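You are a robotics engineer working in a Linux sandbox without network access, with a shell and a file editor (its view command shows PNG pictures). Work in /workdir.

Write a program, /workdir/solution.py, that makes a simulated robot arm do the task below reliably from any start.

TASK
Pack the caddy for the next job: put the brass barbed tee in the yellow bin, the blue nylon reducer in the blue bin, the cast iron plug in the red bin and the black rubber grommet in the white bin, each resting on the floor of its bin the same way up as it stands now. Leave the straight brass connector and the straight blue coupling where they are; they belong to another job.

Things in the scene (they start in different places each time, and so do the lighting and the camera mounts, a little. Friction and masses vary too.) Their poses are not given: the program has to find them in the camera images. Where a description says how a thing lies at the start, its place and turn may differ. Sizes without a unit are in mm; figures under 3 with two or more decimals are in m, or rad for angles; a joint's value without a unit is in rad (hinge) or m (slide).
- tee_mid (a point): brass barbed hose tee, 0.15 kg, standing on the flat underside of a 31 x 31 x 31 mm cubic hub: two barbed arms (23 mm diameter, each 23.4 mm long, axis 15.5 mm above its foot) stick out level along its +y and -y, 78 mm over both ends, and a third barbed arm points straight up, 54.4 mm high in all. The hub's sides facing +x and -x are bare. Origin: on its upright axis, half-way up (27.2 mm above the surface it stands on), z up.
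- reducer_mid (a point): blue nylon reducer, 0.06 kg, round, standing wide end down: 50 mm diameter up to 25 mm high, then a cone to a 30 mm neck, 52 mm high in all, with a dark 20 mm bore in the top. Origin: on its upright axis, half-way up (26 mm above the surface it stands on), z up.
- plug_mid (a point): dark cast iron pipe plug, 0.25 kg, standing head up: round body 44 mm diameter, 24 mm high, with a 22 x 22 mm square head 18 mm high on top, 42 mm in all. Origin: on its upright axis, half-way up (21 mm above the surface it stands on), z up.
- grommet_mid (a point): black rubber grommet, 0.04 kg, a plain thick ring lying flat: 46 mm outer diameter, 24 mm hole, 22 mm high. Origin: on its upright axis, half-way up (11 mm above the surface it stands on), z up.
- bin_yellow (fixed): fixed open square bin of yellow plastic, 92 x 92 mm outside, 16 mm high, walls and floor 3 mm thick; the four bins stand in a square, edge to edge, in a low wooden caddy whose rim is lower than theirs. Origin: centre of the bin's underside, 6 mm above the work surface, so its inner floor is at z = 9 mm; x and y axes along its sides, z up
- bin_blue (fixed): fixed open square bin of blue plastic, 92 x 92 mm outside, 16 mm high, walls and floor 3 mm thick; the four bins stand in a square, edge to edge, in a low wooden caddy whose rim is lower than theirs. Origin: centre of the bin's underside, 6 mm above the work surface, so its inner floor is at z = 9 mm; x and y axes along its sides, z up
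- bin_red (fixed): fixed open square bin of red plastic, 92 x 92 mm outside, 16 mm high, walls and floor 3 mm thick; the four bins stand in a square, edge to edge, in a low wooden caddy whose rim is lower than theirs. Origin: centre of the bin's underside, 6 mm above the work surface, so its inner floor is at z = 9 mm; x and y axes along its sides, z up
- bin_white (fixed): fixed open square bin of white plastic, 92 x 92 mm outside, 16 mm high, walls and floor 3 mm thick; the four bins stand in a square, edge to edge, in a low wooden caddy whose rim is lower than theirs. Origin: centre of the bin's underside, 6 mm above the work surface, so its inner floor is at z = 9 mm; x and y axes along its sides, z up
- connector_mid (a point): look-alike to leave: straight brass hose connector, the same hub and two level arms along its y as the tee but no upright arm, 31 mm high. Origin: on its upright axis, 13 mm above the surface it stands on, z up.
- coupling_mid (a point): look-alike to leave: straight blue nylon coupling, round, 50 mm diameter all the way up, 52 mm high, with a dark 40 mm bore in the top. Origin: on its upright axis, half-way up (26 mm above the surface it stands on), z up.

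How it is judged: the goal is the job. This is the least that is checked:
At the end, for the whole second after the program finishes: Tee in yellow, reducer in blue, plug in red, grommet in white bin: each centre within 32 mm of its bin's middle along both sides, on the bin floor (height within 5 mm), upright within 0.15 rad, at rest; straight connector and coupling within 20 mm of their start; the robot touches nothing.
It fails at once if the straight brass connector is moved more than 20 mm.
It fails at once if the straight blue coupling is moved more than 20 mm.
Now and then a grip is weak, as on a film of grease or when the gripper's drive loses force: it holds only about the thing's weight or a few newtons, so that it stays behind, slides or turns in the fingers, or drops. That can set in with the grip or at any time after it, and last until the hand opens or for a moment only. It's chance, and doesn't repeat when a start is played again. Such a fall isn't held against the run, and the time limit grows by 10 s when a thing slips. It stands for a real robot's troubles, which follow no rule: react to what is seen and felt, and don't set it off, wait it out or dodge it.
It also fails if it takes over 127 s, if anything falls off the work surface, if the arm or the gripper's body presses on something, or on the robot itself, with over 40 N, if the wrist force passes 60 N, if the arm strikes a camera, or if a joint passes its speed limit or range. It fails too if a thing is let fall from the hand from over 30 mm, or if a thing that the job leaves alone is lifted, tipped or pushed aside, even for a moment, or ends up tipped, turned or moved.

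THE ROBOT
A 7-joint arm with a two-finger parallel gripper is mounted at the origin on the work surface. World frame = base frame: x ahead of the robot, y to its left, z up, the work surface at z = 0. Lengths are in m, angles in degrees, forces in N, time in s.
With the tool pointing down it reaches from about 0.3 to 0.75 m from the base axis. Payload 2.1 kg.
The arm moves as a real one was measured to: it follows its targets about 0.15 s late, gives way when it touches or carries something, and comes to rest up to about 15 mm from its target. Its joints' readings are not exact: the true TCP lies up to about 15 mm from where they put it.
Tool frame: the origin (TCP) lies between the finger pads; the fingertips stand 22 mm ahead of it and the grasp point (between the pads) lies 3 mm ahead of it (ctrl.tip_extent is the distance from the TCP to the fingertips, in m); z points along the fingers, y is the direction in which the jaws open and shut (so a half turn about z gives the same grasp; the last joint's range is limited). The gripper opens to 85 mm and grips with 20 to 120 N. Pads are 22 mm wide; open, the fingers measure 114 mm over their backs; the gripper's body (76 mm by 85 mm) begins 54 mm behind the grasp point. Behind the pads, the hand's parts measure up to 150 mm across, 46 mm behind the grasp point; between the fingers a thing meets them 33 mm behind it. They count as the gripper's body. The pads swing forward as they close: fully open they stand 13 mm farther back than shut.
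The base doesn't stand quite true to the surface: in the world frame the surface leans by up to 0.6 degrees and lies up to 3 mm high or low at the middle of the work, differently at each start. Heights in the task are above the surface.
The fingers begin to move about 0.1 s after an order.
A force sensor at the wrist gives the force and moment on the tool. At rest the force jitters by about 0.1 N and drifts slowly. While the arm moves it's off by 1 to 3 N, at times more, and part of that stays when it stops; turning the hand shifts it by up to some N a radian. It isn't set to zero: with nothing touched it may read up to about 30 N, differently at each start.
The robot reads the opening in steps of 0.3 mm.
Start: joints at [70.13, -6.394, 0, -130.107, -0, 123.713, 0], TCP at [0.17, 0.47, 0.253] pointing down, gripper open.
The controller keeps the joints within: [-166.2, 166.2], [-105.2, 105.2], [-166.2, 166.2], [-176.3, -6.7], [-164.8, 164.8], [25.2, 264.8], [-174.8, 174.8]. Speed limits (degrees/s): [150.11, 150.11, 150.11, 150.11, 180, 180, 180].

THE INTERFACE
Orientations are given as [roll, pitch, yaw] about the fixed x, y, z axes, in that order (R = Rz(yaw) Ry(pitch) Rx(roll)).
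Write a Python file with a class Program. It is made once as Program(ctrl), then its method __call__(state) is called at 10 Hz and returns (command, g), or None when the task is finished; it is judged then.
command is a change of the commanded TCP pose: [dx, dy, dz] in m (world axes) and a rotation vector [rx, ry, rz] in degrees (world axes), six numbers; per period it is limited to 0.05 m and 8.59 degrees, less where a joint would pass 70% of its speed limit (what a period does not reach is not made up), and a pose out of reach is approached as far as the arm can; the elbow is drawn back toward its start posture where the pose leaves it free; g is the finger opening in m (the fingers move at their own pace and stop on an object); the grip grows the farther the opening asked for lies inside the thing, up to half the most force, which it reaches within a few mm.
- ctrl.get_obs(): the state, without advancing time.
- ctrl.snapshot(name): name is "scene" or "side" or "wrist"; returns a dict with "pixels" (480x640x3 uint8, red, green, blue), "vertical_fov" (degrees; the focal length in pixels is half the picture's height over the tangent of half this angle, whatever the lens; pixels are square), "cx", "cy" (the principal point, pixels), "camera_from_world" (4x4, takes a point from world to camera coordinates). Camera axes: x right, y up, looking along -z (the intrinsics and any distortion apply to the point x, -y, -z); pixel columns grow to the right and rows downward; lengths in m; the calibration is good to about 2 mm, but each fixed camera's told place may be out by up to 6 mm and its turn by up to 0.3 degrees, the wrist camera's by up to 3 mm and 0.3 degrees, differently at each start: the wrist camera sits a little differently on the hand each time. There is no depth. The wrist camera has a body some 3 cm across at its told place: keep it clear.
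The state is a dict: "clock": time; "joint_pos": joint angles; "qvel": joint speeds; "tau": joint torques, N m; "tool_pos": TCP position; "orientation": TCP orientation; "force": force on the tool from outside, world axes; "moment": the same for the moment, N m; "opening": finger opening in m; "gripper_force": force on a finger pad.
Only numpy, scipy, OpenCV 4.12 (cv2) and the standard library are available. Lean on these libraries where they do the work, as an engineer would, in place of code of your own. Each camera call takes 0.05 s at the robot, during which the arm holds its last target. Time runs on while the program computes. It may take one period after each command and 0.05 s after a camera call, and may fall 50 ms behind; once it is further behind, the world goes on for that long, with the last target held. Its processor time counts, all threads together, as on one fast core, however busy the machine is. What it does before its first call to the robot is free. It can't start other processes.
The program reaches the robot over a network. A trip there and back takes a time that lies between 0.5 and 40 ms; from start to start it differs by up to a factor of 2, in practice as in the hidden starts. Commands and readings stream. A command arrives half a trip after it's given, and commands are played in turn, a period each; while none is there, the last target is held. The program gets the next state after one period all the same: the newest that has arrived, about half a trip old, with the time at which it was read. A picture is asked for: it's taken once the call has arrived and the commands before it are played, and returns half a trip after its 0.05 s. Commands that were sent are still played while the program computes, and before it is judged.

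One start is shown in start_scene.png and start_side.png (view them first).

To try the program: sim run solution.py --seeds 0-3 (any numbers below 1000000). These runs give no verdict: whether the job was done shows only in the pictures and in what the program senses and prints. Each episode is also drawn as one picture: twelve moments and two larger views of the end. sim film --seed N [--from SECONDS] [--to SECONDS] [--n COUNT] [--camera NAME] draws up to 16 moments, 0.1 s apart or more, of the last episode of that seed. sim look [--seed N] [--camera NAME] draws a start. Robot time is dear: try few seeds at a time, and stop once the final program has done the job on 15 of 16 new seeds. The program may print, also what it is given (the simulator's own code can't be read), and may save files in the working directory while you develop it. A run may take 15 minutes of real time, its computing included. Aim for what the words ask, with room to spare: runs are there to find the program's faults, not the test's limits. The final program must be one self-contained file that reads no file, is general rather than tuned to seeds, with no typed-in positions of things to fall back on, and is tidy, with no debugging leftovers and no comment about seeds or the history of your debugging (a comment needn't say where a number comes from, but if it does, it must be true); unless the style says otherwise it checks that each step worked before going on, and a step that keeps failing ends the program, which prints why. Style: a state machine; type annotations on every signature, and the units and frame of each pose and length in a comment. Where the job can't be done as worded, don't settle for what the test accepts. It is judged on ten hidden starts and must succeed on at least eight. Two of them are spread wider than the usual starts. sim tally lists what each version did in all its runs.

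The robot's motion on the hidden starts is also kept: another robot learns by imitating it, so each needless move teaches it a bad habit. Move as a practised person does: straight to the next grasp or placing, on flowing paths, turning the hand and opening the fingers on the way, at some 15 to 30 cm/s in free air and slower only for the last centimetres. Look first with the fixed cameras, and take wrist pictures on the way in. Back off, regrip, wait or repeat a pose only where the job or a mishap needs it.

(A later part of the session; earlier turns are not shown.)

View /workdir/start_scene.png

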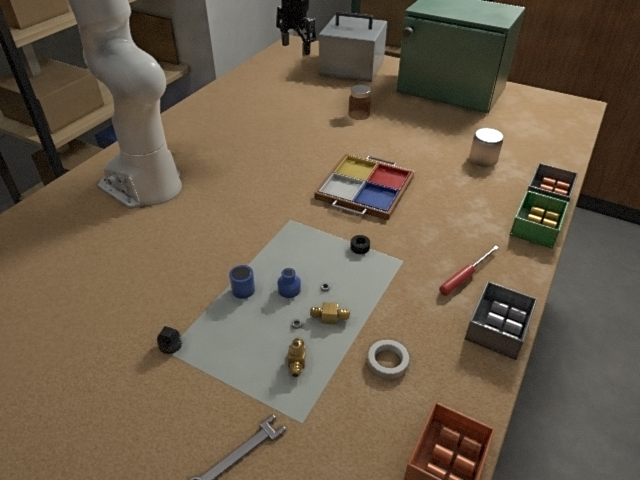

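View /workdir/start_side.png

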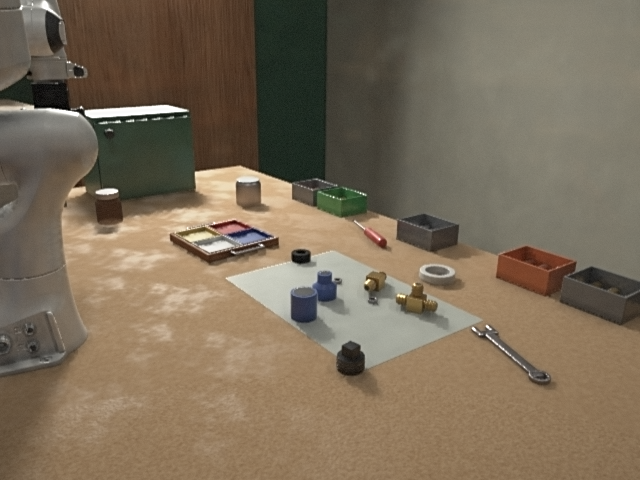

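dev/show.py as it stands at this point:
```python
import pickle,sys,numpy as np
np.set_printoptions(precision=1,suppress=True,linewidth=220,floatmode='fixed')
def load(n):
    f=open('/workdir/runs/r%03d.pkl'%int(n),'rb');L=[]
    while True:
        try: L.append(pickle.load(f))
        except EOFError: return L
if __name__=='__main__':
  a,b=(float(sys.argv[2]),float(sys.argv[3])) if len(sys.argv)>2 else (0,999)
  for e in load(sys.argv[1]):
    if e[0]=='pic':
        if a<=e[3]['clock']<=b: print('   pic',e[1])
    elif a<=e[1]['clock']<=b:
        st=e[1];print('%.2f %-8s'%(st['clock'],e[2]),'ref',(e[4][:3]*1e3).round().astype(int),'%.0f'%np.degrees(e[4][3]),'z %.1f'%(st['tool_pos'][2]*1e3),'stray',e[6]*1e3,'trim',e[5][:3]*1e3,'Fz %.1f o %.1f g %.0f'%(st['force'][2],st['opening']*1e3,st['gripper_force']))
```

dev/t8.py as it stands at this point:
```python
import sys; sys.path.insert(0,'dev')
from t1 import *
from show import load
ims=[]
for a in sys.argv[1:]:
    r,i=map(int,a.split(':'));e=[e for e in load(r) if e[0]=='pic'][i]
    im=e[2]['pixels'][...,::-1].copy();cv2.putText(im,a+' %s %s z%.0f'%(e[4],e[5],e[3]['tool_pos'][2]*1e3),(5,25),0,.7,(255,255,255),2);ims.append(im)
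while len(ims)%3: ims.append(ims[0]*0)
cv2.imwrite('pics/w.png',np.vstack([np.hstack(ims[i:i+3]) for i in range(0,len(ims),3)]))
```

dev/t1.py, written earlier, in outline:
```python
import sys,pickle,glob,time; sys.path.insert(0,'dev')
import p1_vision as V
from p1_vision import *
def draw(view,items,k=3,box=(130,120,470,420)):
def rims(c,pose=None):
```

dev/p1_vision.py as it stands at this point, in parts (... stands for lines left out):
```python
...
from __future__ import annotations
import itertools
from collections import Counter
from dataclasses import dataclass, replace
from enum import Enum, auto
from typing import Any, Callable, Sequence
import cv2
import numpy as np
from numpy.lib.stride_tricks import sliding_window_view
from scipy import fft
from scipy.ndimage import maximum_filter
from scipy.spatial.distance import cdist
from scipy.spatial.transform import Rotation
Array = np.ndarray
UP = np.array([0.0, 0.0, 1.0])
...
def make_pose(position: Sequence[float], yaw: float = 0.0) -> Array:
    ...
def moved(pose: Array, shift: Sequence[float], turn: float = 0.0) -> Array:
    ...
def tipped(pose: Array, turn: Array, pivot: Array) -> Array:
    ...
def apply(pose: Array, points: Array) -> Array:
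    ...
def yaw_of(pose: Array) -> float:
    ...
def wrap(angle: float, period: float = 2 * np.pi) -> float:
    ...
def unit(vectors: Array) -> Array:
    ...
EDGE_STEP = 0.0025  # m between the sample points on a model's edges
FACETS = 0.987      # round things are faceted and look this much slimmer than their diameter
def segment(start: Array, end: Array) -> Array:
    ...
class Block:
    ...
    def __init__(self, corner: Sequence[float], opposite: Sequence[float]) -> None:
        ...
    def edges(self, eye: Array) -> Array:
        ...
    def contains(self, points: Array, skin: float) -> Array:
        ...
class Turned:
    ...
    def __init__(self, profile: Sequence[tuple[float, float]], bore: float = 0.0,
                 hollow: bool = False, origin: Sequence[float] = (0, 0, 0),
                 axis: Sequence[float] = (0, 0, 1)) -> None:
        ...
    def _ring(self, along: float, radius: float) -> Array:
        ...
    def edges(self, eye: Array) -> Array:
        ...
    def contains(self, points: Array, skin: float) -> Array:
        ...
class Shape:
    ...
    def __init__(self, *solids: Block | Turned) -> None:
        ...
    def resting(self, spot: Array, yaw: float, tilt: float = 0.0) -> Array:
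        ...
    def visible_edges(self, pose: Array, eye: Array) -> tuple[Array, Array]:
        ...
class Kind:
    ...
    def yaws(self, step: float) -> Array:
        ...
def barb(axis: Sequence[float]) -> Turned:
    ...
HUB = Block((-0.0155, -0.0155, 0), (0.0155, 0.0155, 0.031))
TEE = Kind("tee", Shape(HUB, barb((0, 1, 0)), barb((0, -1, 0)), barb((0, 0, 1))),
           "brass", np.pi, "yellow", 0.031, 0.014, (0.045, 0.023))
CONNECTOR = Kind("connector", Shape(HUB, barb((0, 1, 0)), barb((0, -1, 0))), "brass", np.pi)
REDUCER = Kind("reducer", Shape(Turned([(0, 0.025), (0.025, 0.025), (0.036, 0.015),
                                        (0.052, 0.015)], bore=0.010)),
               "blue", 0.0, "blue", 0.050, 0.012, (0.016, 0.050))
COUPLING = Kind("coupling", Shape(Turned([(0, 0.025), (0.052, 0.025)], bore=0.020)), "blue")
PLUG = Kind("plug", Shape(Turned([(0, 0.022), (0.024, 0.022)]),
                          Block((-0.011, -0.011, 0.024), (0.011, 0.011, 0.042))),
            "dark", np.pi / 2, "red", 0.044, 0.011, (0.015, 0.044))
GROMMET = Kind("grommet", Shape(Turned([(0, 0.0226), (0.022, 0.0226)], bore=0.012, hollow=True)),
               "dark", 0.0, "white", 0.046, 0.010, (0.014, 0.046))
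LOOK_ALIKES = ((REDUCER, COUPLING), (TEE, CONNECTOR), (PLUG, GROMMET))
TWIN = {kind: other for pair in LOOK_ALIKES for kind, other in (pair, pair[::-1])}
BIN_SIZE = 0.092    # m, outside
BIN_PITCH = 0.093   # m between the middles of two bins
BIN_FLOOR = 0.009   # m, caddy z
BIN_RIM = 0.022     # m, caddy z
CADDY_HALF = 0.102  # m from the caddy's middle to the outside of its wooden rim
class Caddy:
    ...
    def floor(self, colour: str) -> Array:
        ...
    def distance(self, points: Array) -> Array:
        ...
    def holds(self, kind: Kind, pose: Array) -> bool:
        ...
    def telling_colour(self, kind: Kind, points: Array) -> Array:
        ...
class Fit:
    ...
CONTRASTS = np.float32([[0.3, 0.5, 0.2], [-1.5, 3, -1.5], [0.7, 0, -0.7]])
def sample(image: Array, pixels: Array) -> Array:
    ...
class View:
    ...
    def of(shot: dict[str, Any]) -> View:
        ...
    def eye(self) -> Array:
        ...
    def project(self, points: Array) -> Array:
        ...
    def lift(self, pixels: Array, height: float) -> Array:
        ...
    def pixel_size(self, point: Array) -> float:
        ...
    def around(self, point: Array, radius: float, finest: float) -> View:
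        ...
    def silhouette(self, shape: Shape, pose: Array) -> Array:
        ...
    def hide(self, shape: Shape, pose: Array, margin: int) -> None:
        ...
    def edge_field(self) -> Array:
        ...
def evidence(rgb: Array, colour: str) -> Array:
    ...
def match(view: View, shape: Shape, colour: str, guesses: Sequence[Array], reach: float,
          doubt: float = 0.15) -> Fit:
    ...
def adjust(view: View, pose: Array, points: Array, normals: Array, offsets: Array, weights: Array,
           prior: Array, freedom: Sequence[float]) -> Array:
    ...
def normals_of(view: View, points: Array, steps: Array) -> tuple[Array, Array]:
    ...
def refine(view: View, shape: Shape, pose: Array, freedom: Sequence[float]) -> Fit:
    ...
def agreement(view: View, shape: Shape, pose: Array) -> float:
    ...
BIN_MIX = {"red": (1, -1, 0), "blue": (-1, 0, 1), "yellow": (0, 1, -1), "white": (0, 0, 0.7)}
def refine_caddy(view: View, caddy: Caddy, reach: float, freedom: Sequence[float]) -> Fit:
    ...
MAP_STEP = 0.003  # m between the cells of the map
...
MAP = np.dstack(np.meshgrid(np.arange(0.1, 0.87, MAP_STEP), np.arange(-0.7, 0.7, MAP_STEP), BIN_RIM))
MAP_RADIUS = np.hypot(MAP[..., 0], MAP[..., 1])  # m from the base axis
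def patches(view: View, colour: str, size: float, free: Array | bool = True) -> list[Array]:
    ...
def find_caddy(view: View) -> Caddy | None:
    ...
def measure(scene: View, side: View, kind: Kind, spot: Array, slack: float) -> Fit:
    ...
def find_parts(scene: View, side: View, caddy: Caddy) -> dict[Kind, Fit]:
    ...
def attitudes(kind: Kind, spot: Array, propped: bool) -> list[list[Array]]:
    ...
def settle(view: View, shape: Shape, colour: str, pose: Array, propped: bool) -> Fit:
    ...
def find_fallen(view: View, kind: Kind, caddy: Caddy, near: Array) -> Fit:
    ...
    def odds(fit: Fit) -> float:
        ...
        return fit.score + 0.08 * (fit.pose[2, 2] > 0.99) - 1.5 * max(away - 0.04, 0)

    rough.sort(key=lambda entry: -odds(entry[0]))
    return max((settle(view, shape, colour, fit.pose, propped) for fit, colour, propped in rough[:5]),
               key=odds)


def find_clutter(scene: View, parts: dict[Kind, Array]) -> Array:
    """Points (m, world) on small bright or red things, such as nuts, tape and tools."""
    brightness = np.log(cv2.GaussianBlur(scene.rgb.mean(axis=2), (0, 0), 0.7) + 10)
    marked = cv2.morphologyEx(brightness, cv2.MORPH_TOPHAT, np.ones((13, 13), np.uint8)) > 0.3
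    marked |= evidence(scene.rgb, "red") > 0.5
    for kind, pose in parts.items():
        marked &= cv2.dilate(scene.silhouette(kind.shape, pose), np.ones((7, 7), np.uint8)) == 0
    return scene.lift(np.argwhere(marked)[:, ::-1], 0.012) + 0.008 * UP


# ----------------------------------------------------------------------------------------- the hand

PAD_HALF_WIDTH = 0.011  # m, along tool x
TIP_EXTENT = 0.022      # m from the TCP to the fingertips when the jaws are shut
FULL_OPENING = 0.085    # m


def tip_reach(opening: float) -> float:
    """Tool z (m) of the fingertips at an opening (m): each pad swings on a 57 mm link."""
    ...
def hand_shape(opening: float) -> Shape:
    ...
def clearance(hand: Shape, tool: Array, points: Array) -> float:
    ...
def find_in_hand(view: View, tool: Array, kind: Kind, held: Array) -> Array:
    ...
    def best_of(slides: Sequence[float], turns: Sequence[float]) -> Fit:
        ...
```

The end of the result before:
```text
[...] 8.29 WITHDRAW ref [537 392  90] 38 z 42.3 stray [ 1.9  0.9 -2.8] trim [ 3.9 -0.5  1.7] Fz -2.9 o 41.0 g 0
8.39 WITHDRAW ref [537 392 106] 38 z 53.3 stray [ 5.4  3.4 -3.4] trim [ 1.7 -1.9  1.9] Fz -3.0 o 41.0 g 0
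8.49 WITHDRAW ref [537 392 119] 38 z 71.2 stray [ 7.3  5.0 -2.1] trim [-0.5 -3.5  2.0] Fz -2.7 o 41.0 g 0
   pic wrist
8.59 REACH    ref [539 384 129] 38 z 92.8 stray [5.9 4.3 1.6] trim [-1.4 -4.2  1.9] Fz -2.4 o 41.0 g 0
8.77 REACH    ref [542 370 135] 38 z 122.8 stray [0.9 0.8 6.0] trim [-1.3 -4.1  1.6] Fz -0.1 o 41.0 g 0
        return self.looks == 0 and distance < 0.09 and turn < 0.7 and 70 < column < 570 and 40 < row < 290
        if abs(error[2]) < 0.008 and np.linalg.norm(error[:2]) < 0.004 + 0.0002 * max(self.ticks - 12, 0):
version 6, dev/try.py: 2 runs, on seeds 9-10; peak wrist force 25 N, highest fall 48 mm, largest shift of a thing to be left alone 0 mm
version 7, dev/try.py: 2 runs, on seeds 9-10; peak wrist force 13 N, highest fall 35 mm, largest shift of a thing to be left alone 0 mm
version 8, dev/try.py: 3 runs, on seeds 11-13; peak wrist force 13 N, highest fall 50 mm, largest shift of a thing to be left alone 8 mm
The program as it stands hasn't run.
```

```bash
cd /workdir && python - <<'E'
import cv2,numpy as np
R=[]
for s in (11,12,13):
    im=cv2.imread(f'pics/film_32_{s}.png');T=[im[r*225:(r+1)*225,c*300:(c+1)*300] for r in range(3) for c in range(4)]
    a,b=[cv2.resize(t[90:210,60:240],None,fx=3.5,fy=3.5,interpolation=cv2.INTER_CUBIC) for t in (T[0],T[-1])]
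    R.append(np.hstack([a,b,cv2.absdiff(a,b)*3]))
cv2.imwrite('pics/w.png',np.vstack(R))
E
```

View /workdir/pics/w.png

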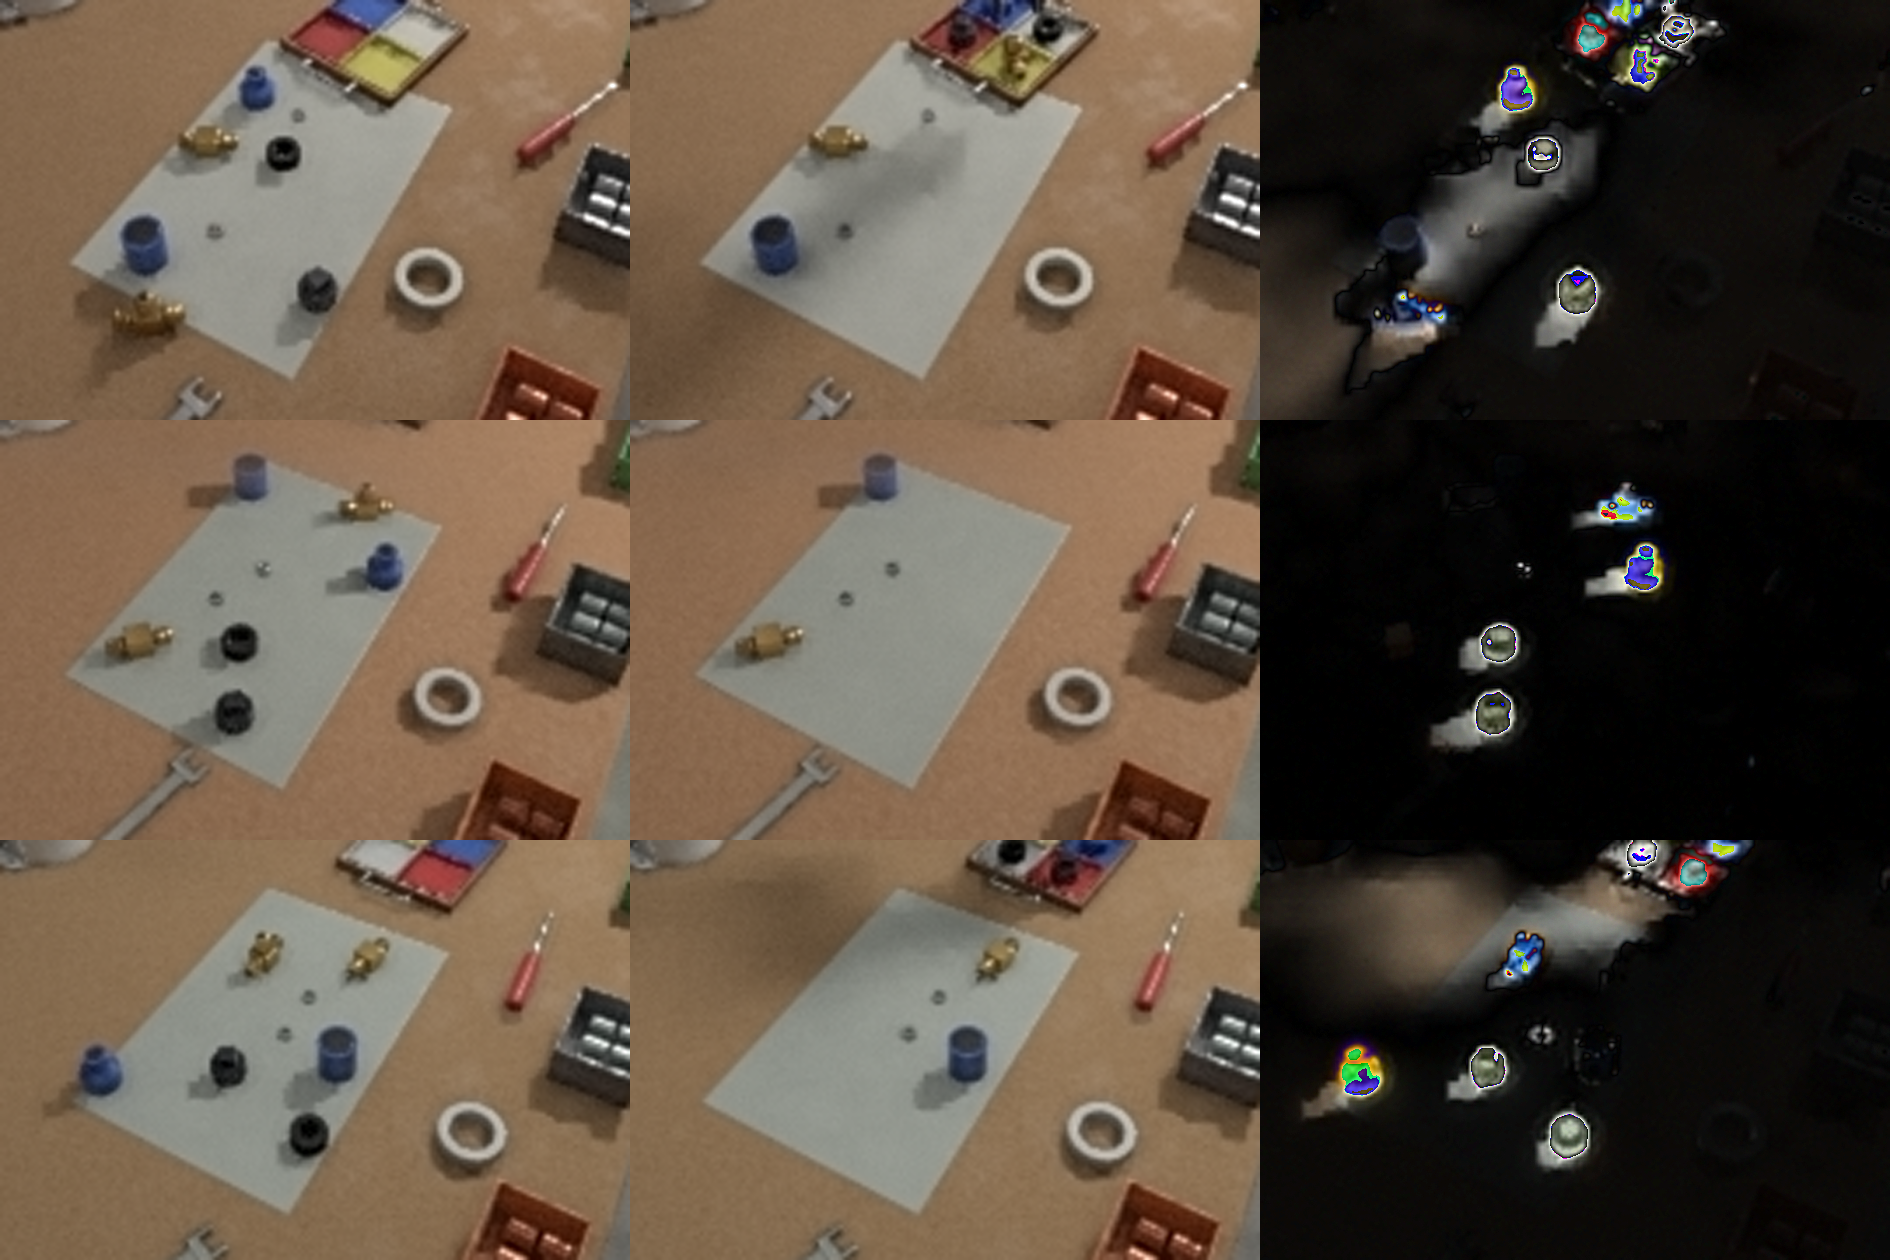

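```bash
cd /workdir && python - <<'E'
import sys; sys.path.insert(0,'dev')
from show import *
for n in (12,14):
  print([(i,e[4],round(e[3]['clock'],1)) for i,e in enumerate([e for e in load(n) if e[0]=='pic']) if e[5]=='grommet'])
E
sim film --seed 13 --from 20.9 --to 21.7 --n 8 --camera wrist
```

```text
[(17, 'REACH', 32.5), (18, 'REACH', 32.6), (19, 'SEARCH', 35.8), (20, 'REACH', 36.8), (21, 'CARRY', 39.5), (22, 'SET_DOWN', 40.0), (23, 'WITHDRAW', 41.1)]
[(12, 'REACH', 18.6), (13, 'DESCEND', 19.2), (14, 'SEARCH', 22.3), (15, 'DESCEND', 23.3), (16, 'CARRY', 25.4), (17, 'SET_DOWN', 25.9), (18, 'WITHDRAW', 27.3)]
picture: /workdir/pics/part_1_13.png
```

```bash
cd /workdir && python dev/t8.py 12:19 12:20 12:18 14:14 14:15 14:12
```

View /workdir/pics/w.png

View /workdir/pics/part_1_13.png

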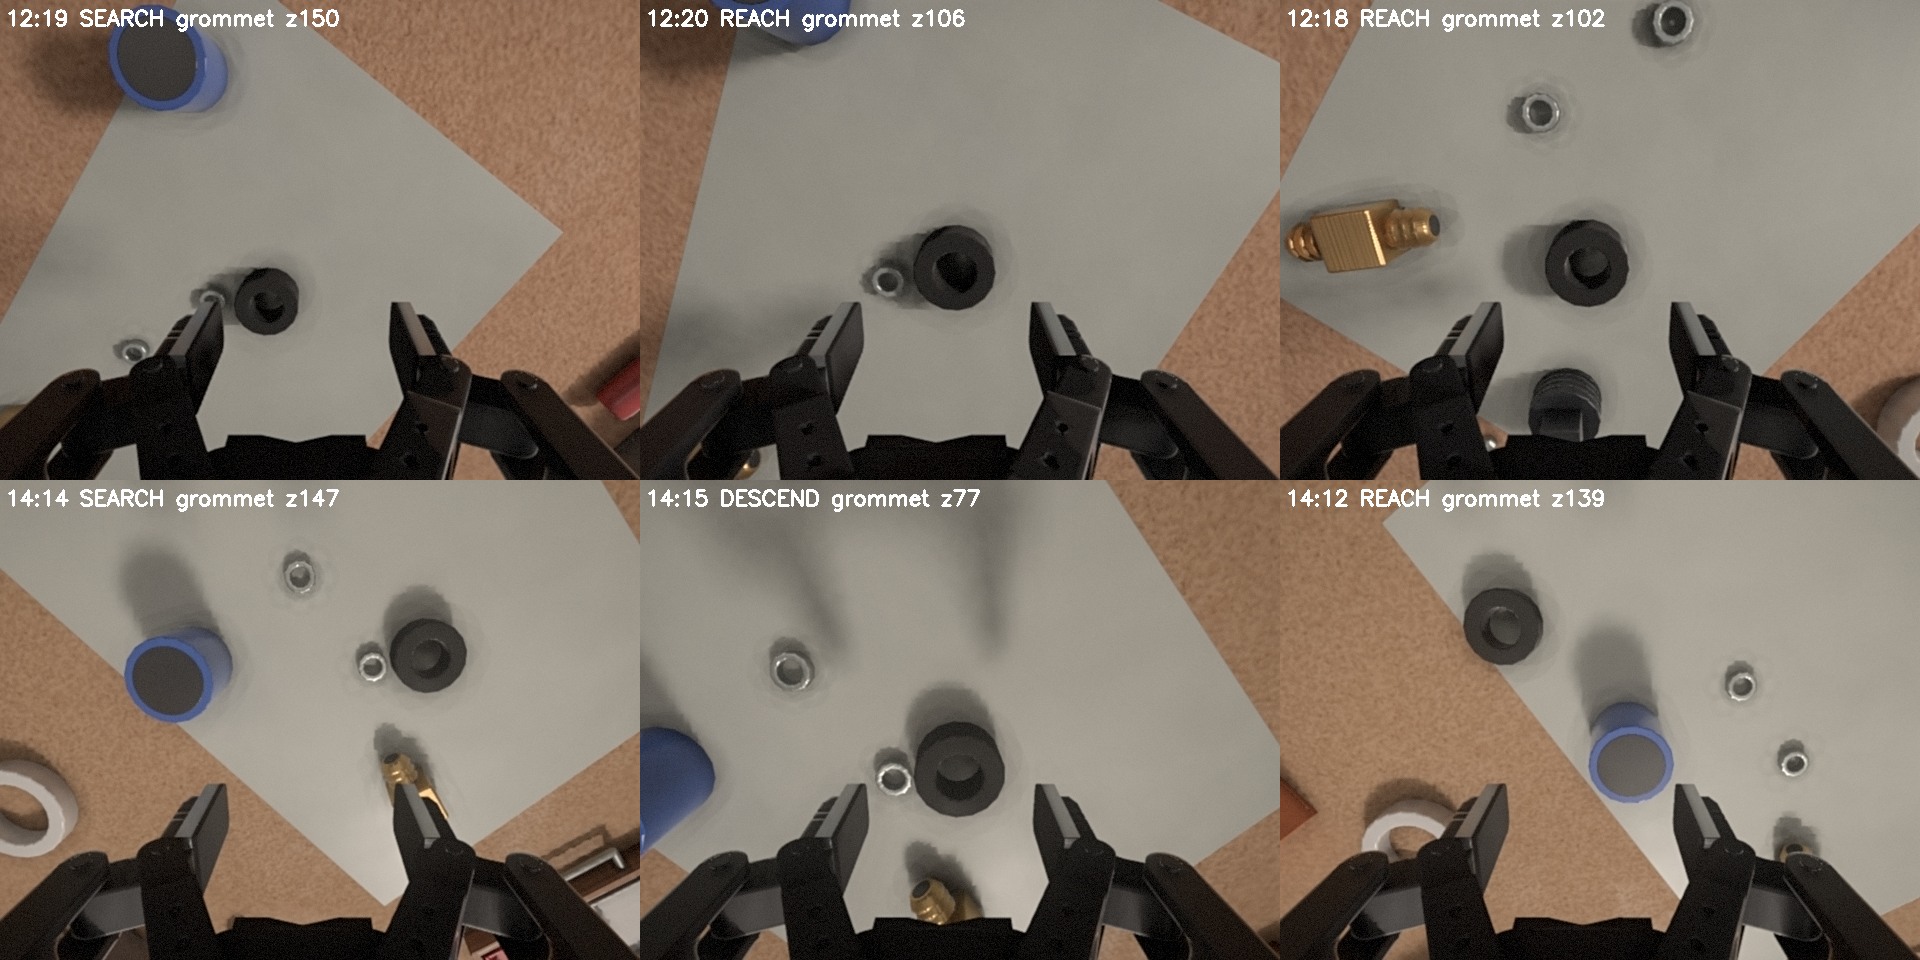

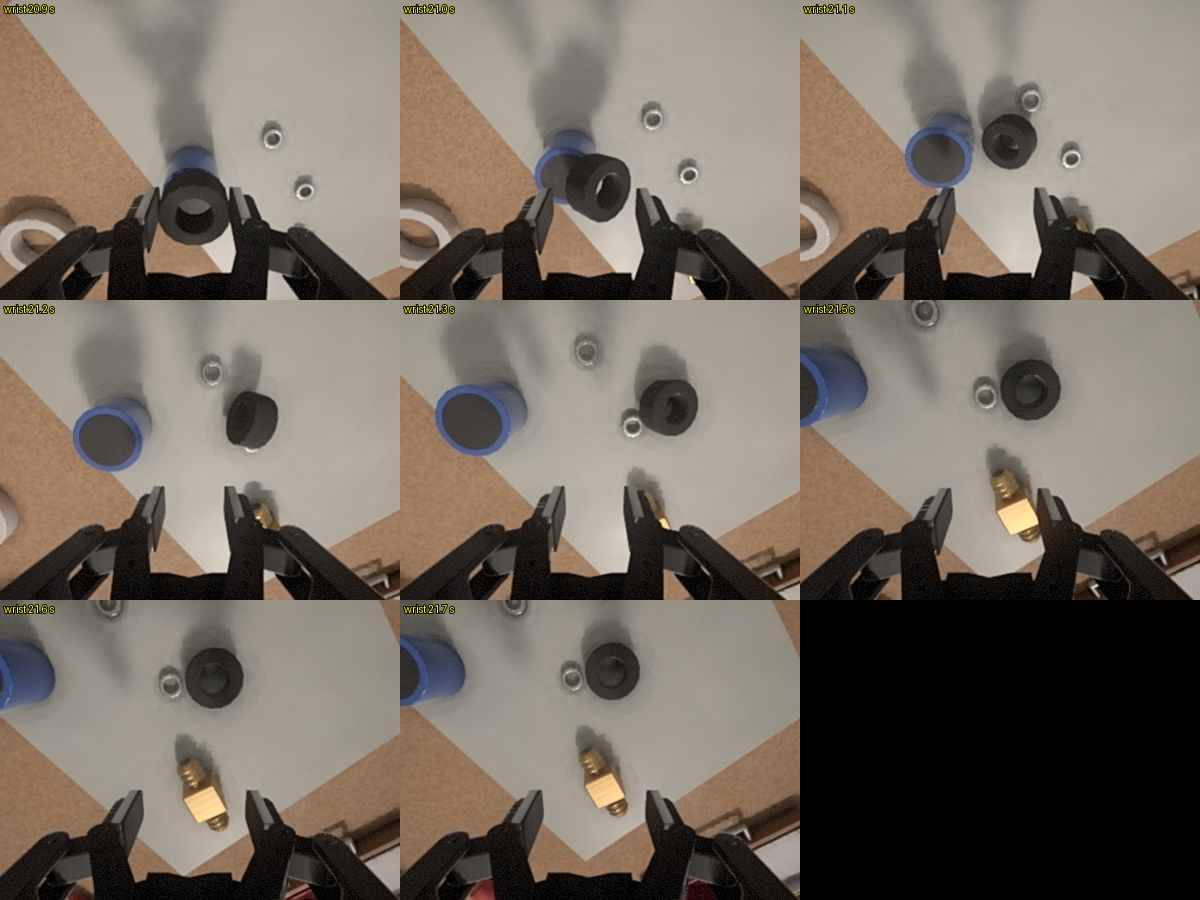

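```bash
cd /workdir && cat > dev/t17.py <<'E'
import sys; sys.path.insert(0,'dev')
from t1 import *
import os
ims=[]
cache=pickle.load(open('data/cache.pk','rb')) if os.path.exists('data/cache.pk') else {}
K={k.name:k for p in LOOK_ALIKES for k in p}
for f in sorted(glob.glob('data/start*.pkl')):
    d=pickle.load(open(f,'rb'));vs=[View.of(d[c]) for c in ('scene','side')]
    if f not in cache:
        c=find_caddy(vs[0]);cache[f]={k.name:x.pose for k,x in find_parts(*vs,c).items()}
    p={K[k]:v for k,v in cache[f].items()};cl=find_clutter(vs[0],p)
    print(f[-7:-4],len(cl),{k.name[:3]:round(np.linalg.norm((cl-v[:3,3])[:,:2],axis=1).min()*1e3) for k,v in p.items()})
    im=cv2.resize(np.uint8(vs[0].rgb[...,::-1]),None,fx=2,fy=2,interpolation=cv2.INTER_CUBIC)
    for u,v in (vs[0].project(cl-.008*UP)+.5)*2-.5: im[int(np.clip(v,0,959)),int(np.clip(u,0,1279))]=(0,255,0)
    ims.append(im[400:860,320:820])
pickle.dump(cache,open('data/cache.pk','wb'))
cv2.imwrite('pics/w.png',np.vstack([np.hstack(ims[i:i+4]) for i in range(0,16,4)]))
E
export OMP_NUM_THREADS=1 OPENBLAS_NUM_THREADS=1; python dev/t17.py
```

View /workdir/pics/w.png

```text
000 14394 {'red': 45, 'cou': 65, 'tee': 41, 'con': 58, 'plu': 74, 'gro': 35}
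001 13815 {'red': 151, 'cou': 64, 'tee': 46, 'con': 157, 'plu': 123, 'gro': 118}
002 15754 {'red': 96, 'cou': 105, 'tee': 50, 'con': 53, 'plu': 144, 'gro': 44}
003 15565 {'red': 70, 'cou': 63, 'tee': 161, 'con': 44, 'plu': 59, 'gro': 32}
004 16980 {'red': 45, 'cou': 67, 'tee': 44, 'con': 60, 'plu': 43, 'gro': 78}
005 15483 {'red': 67, 'cou': 158, 'tee': 195, 'con': 47, 'plu': 120, 'gro': 97}
006 15950 {'red': 71, 'cou': 34, 'tee': 36, 'con': 40, 'plu': 59, 'gro': 70}
007 15195 {'red': 45, 'cou': 33, 'tee': 35, 'con': 63, 'plu': 107, 'gro': 31}
008 14205 {'red': 43, 'cou': 33, 'tee': 53, 'con': 29, 'plu': 69, 'gro': 175}
009 14082 {'red': 57, 'cou': 106, 'tee': 62, 'con': 56, 'plu': 58, 'gro': 89}
010 16865 {'red': 109, 'cou': 90, 'tee': 49, 'con': 148, 'plu': 44, 'gro': 134}
011 17047 {'red': 36, 'cou': 41, 'tee': 43, 'con': 44, 'plu': 28, 'gro': 42}
012 12684 {'red': 155, 'cou': 214, 'tee': 205, 'con': 113, 'plu': 63, 'gro': 71}
013 13828 {'red': 264, 'cou': 230, 'tee': 150, 'con': 120, 'plu': 332, 'gro': 213}
014 15416 {'red': 50, 'cou': 144, 'tee': 214, 'con': 134, 'plu': 163, 'gro': 49}
015 14870 {'red': 77, 'cou': 55, 'tee': 39, 'con': 118, 'plu': 44, 'gro': 79}
```

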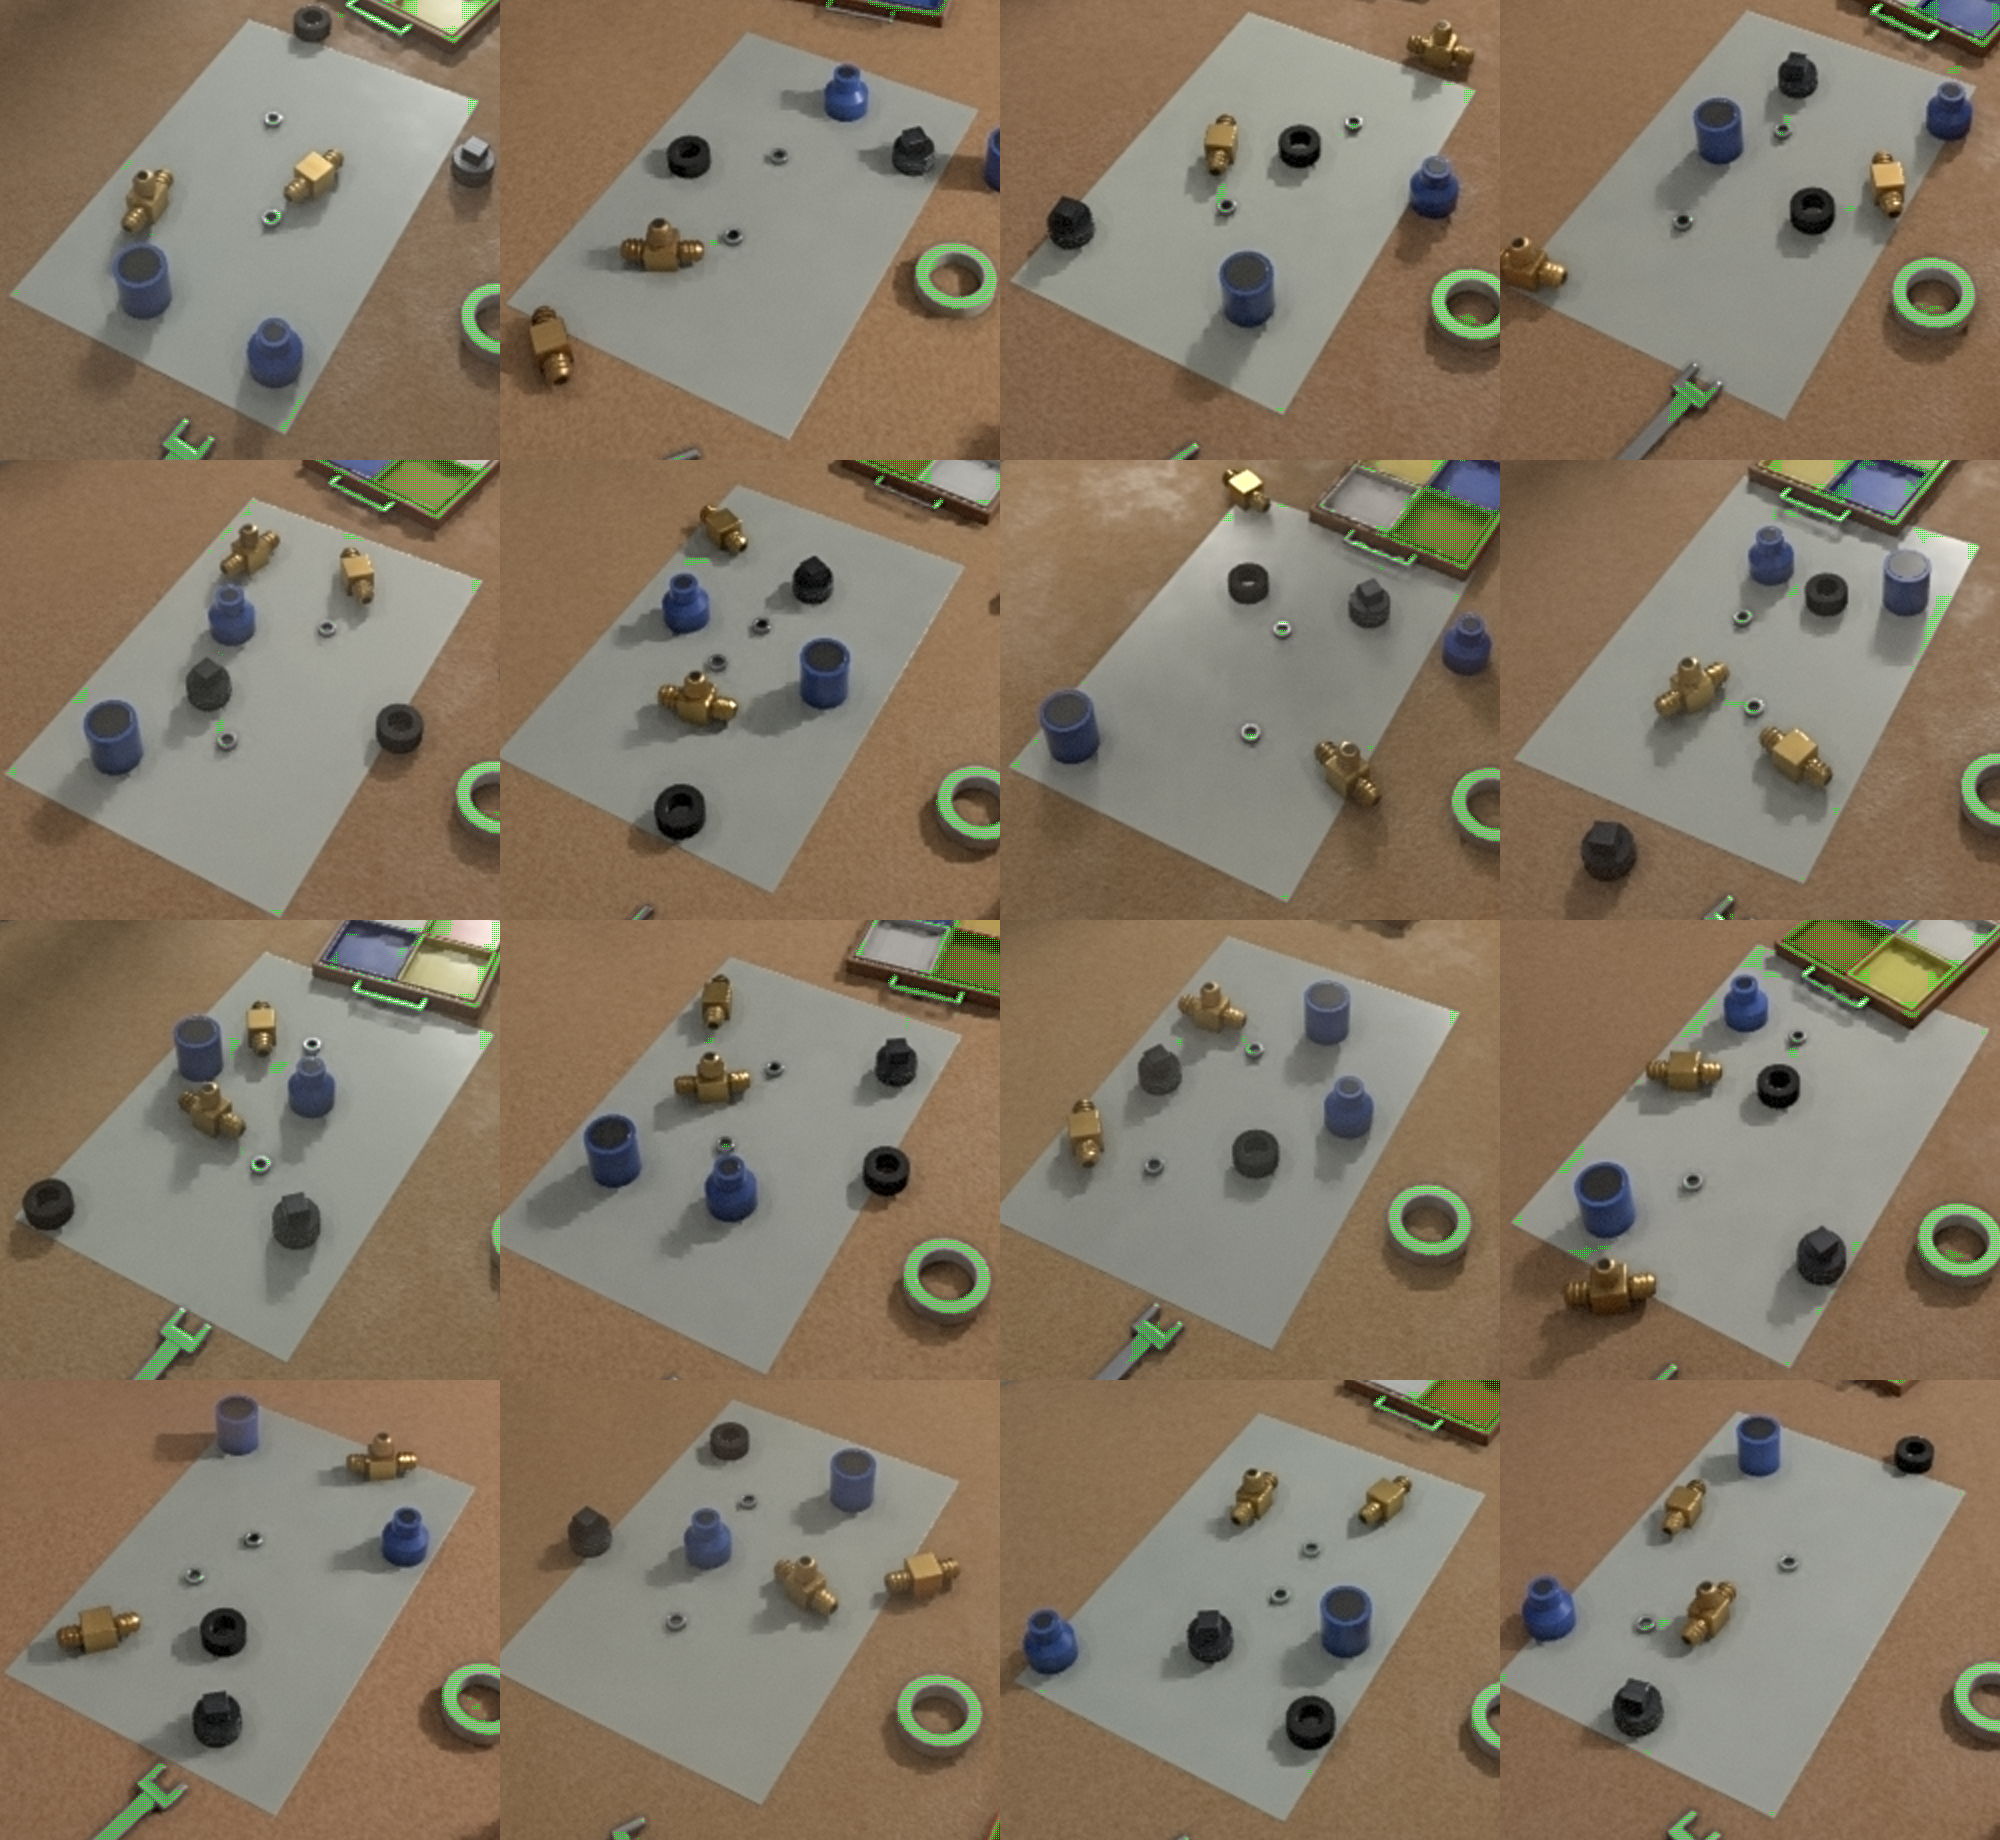

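```bash
cd /workdir && python - <<'E'
s=open('dev/p1_vision.py').read()
a=s.index("def find_clutter(");b=s.index("# ----------------------------------------------------------------------------------------- the hand")
s=s[:a]+'''def find_clutter(scene: View, parts: dict[Kind, Array]) -> Array:
    """Points (m, world) on small things: tape and tools by their colour, nuts by their dark holes."""
    grey = cv2.GaussianBlur(scene.rgb.mean(axis=2), (0, 0), 0.7)
    bright = grey + 10 > 1.35 * (cv2.medianBlur(np.uint8(grey), 25) + 10.0)
    holes = cv2.morphologyEx(np.log(grey + 10), cv2.MORPH_BLACKHAT, np.ones((7, 7))) > 0.27
    covered = np.max([scene.silhouette(kind.shape, pose) for kind, pose in parts.items()], axis=0)
    free = cv2.dilate(covered, np.ones((9, 9))) == 0
    nuts = cv2.dilate(np.uint8(holes & free), np.ones((5, 7))) > 0
    marked = free & (bright | nuts | (evidence(scene.rgb, "red") > 0.5))
    points = scene.lift(np.argwhere(marked)[:, ::-1], 0.008) + 0.01 * UP
    return points[np.linalg.norm(points, axis=1) < 1.0]


'''+s[b:]
open('dev/p1_vision.py','w').write(s)
E
sed -i 's/cl-.008\*UP/cl-.01*UP/' dev/t17.py; export OMP_NUM_THREADS=1 OPENBLAS_NUM_THREADS=1; python dev/t17.py
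```

View /workdir/pics/w.png

```text
000 16300 {'red': 61, 'cou': 126, 'tee': 116, 'con': 53, 'plu': 81, 'gro': 41}
001 18588 {'red': 94, 'cou': 40, 'tee': 50, 'con': 145, 'plu': 35, 'gro': 75}
002 21961 {'red': 94, 'cou': 92, 'tee': 36, 'con': 65, 'plu': 34, 'gro': 47}
003 21462 {'red': 91, 'cou': 52, 'tee': 137, 'con': 93, 'plu': 63, 'gro': 95}
004 19926 {'red': 86, 'cou': 90, 'tee': 124, 'con': 64, 'plu': 53, 'gro': 78}
005 20010 {'red': 64, 'cou': 83, 'tee': 47, 'con': 33, 'plu': 62, 'gro': 89}
006 19850 {'red': 83, 'cou': 157, 'tee': 87, 'con': 43, 'plu': 64, 'gro': 63}
007 18760 {'red': 68, 'cou': 37, 'tee': 50, 'con': 59, 'plu': 97, 'gro': 78}
008 18053 {'red': 74, 'cou': 39, 'tee': 64, 'con': 32, 'plu': 59, 'gro': 161}
009 19792 {'red': 63, 'cou': 98, 'tee': 51, 'con': 102, 'plu': 100, 'gro': 88}
010 18485 {'red': 106, 'cou': 75, 'tee': 54, 'con': 65, 'plu': 86, 'gro': 89}
011 23449 {'red': 48, 'cou': 65, 'tee': 89, 'con': 97, 'plu': 32, 'gro': 53}
012 18584 {'red': 147, 'cou': 145, 'tee': 162, 'con': 94, 'plu': 58, 'gro': 61}
013 17581 {'red': 58, 'cou': 103, 'tee': 118, 'con': 120, 'plu': 134, 'gro': 83}
014 20847 {'red': 210, 'cou': 65, 'tee': 80, 'con': 89, 'plu': 66, 'gro': 132}
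015 19276 {'red': 81, 'cou': 138, 'tee': 47, 'con': 122, 'plu': 35, 'gro': 34}
```

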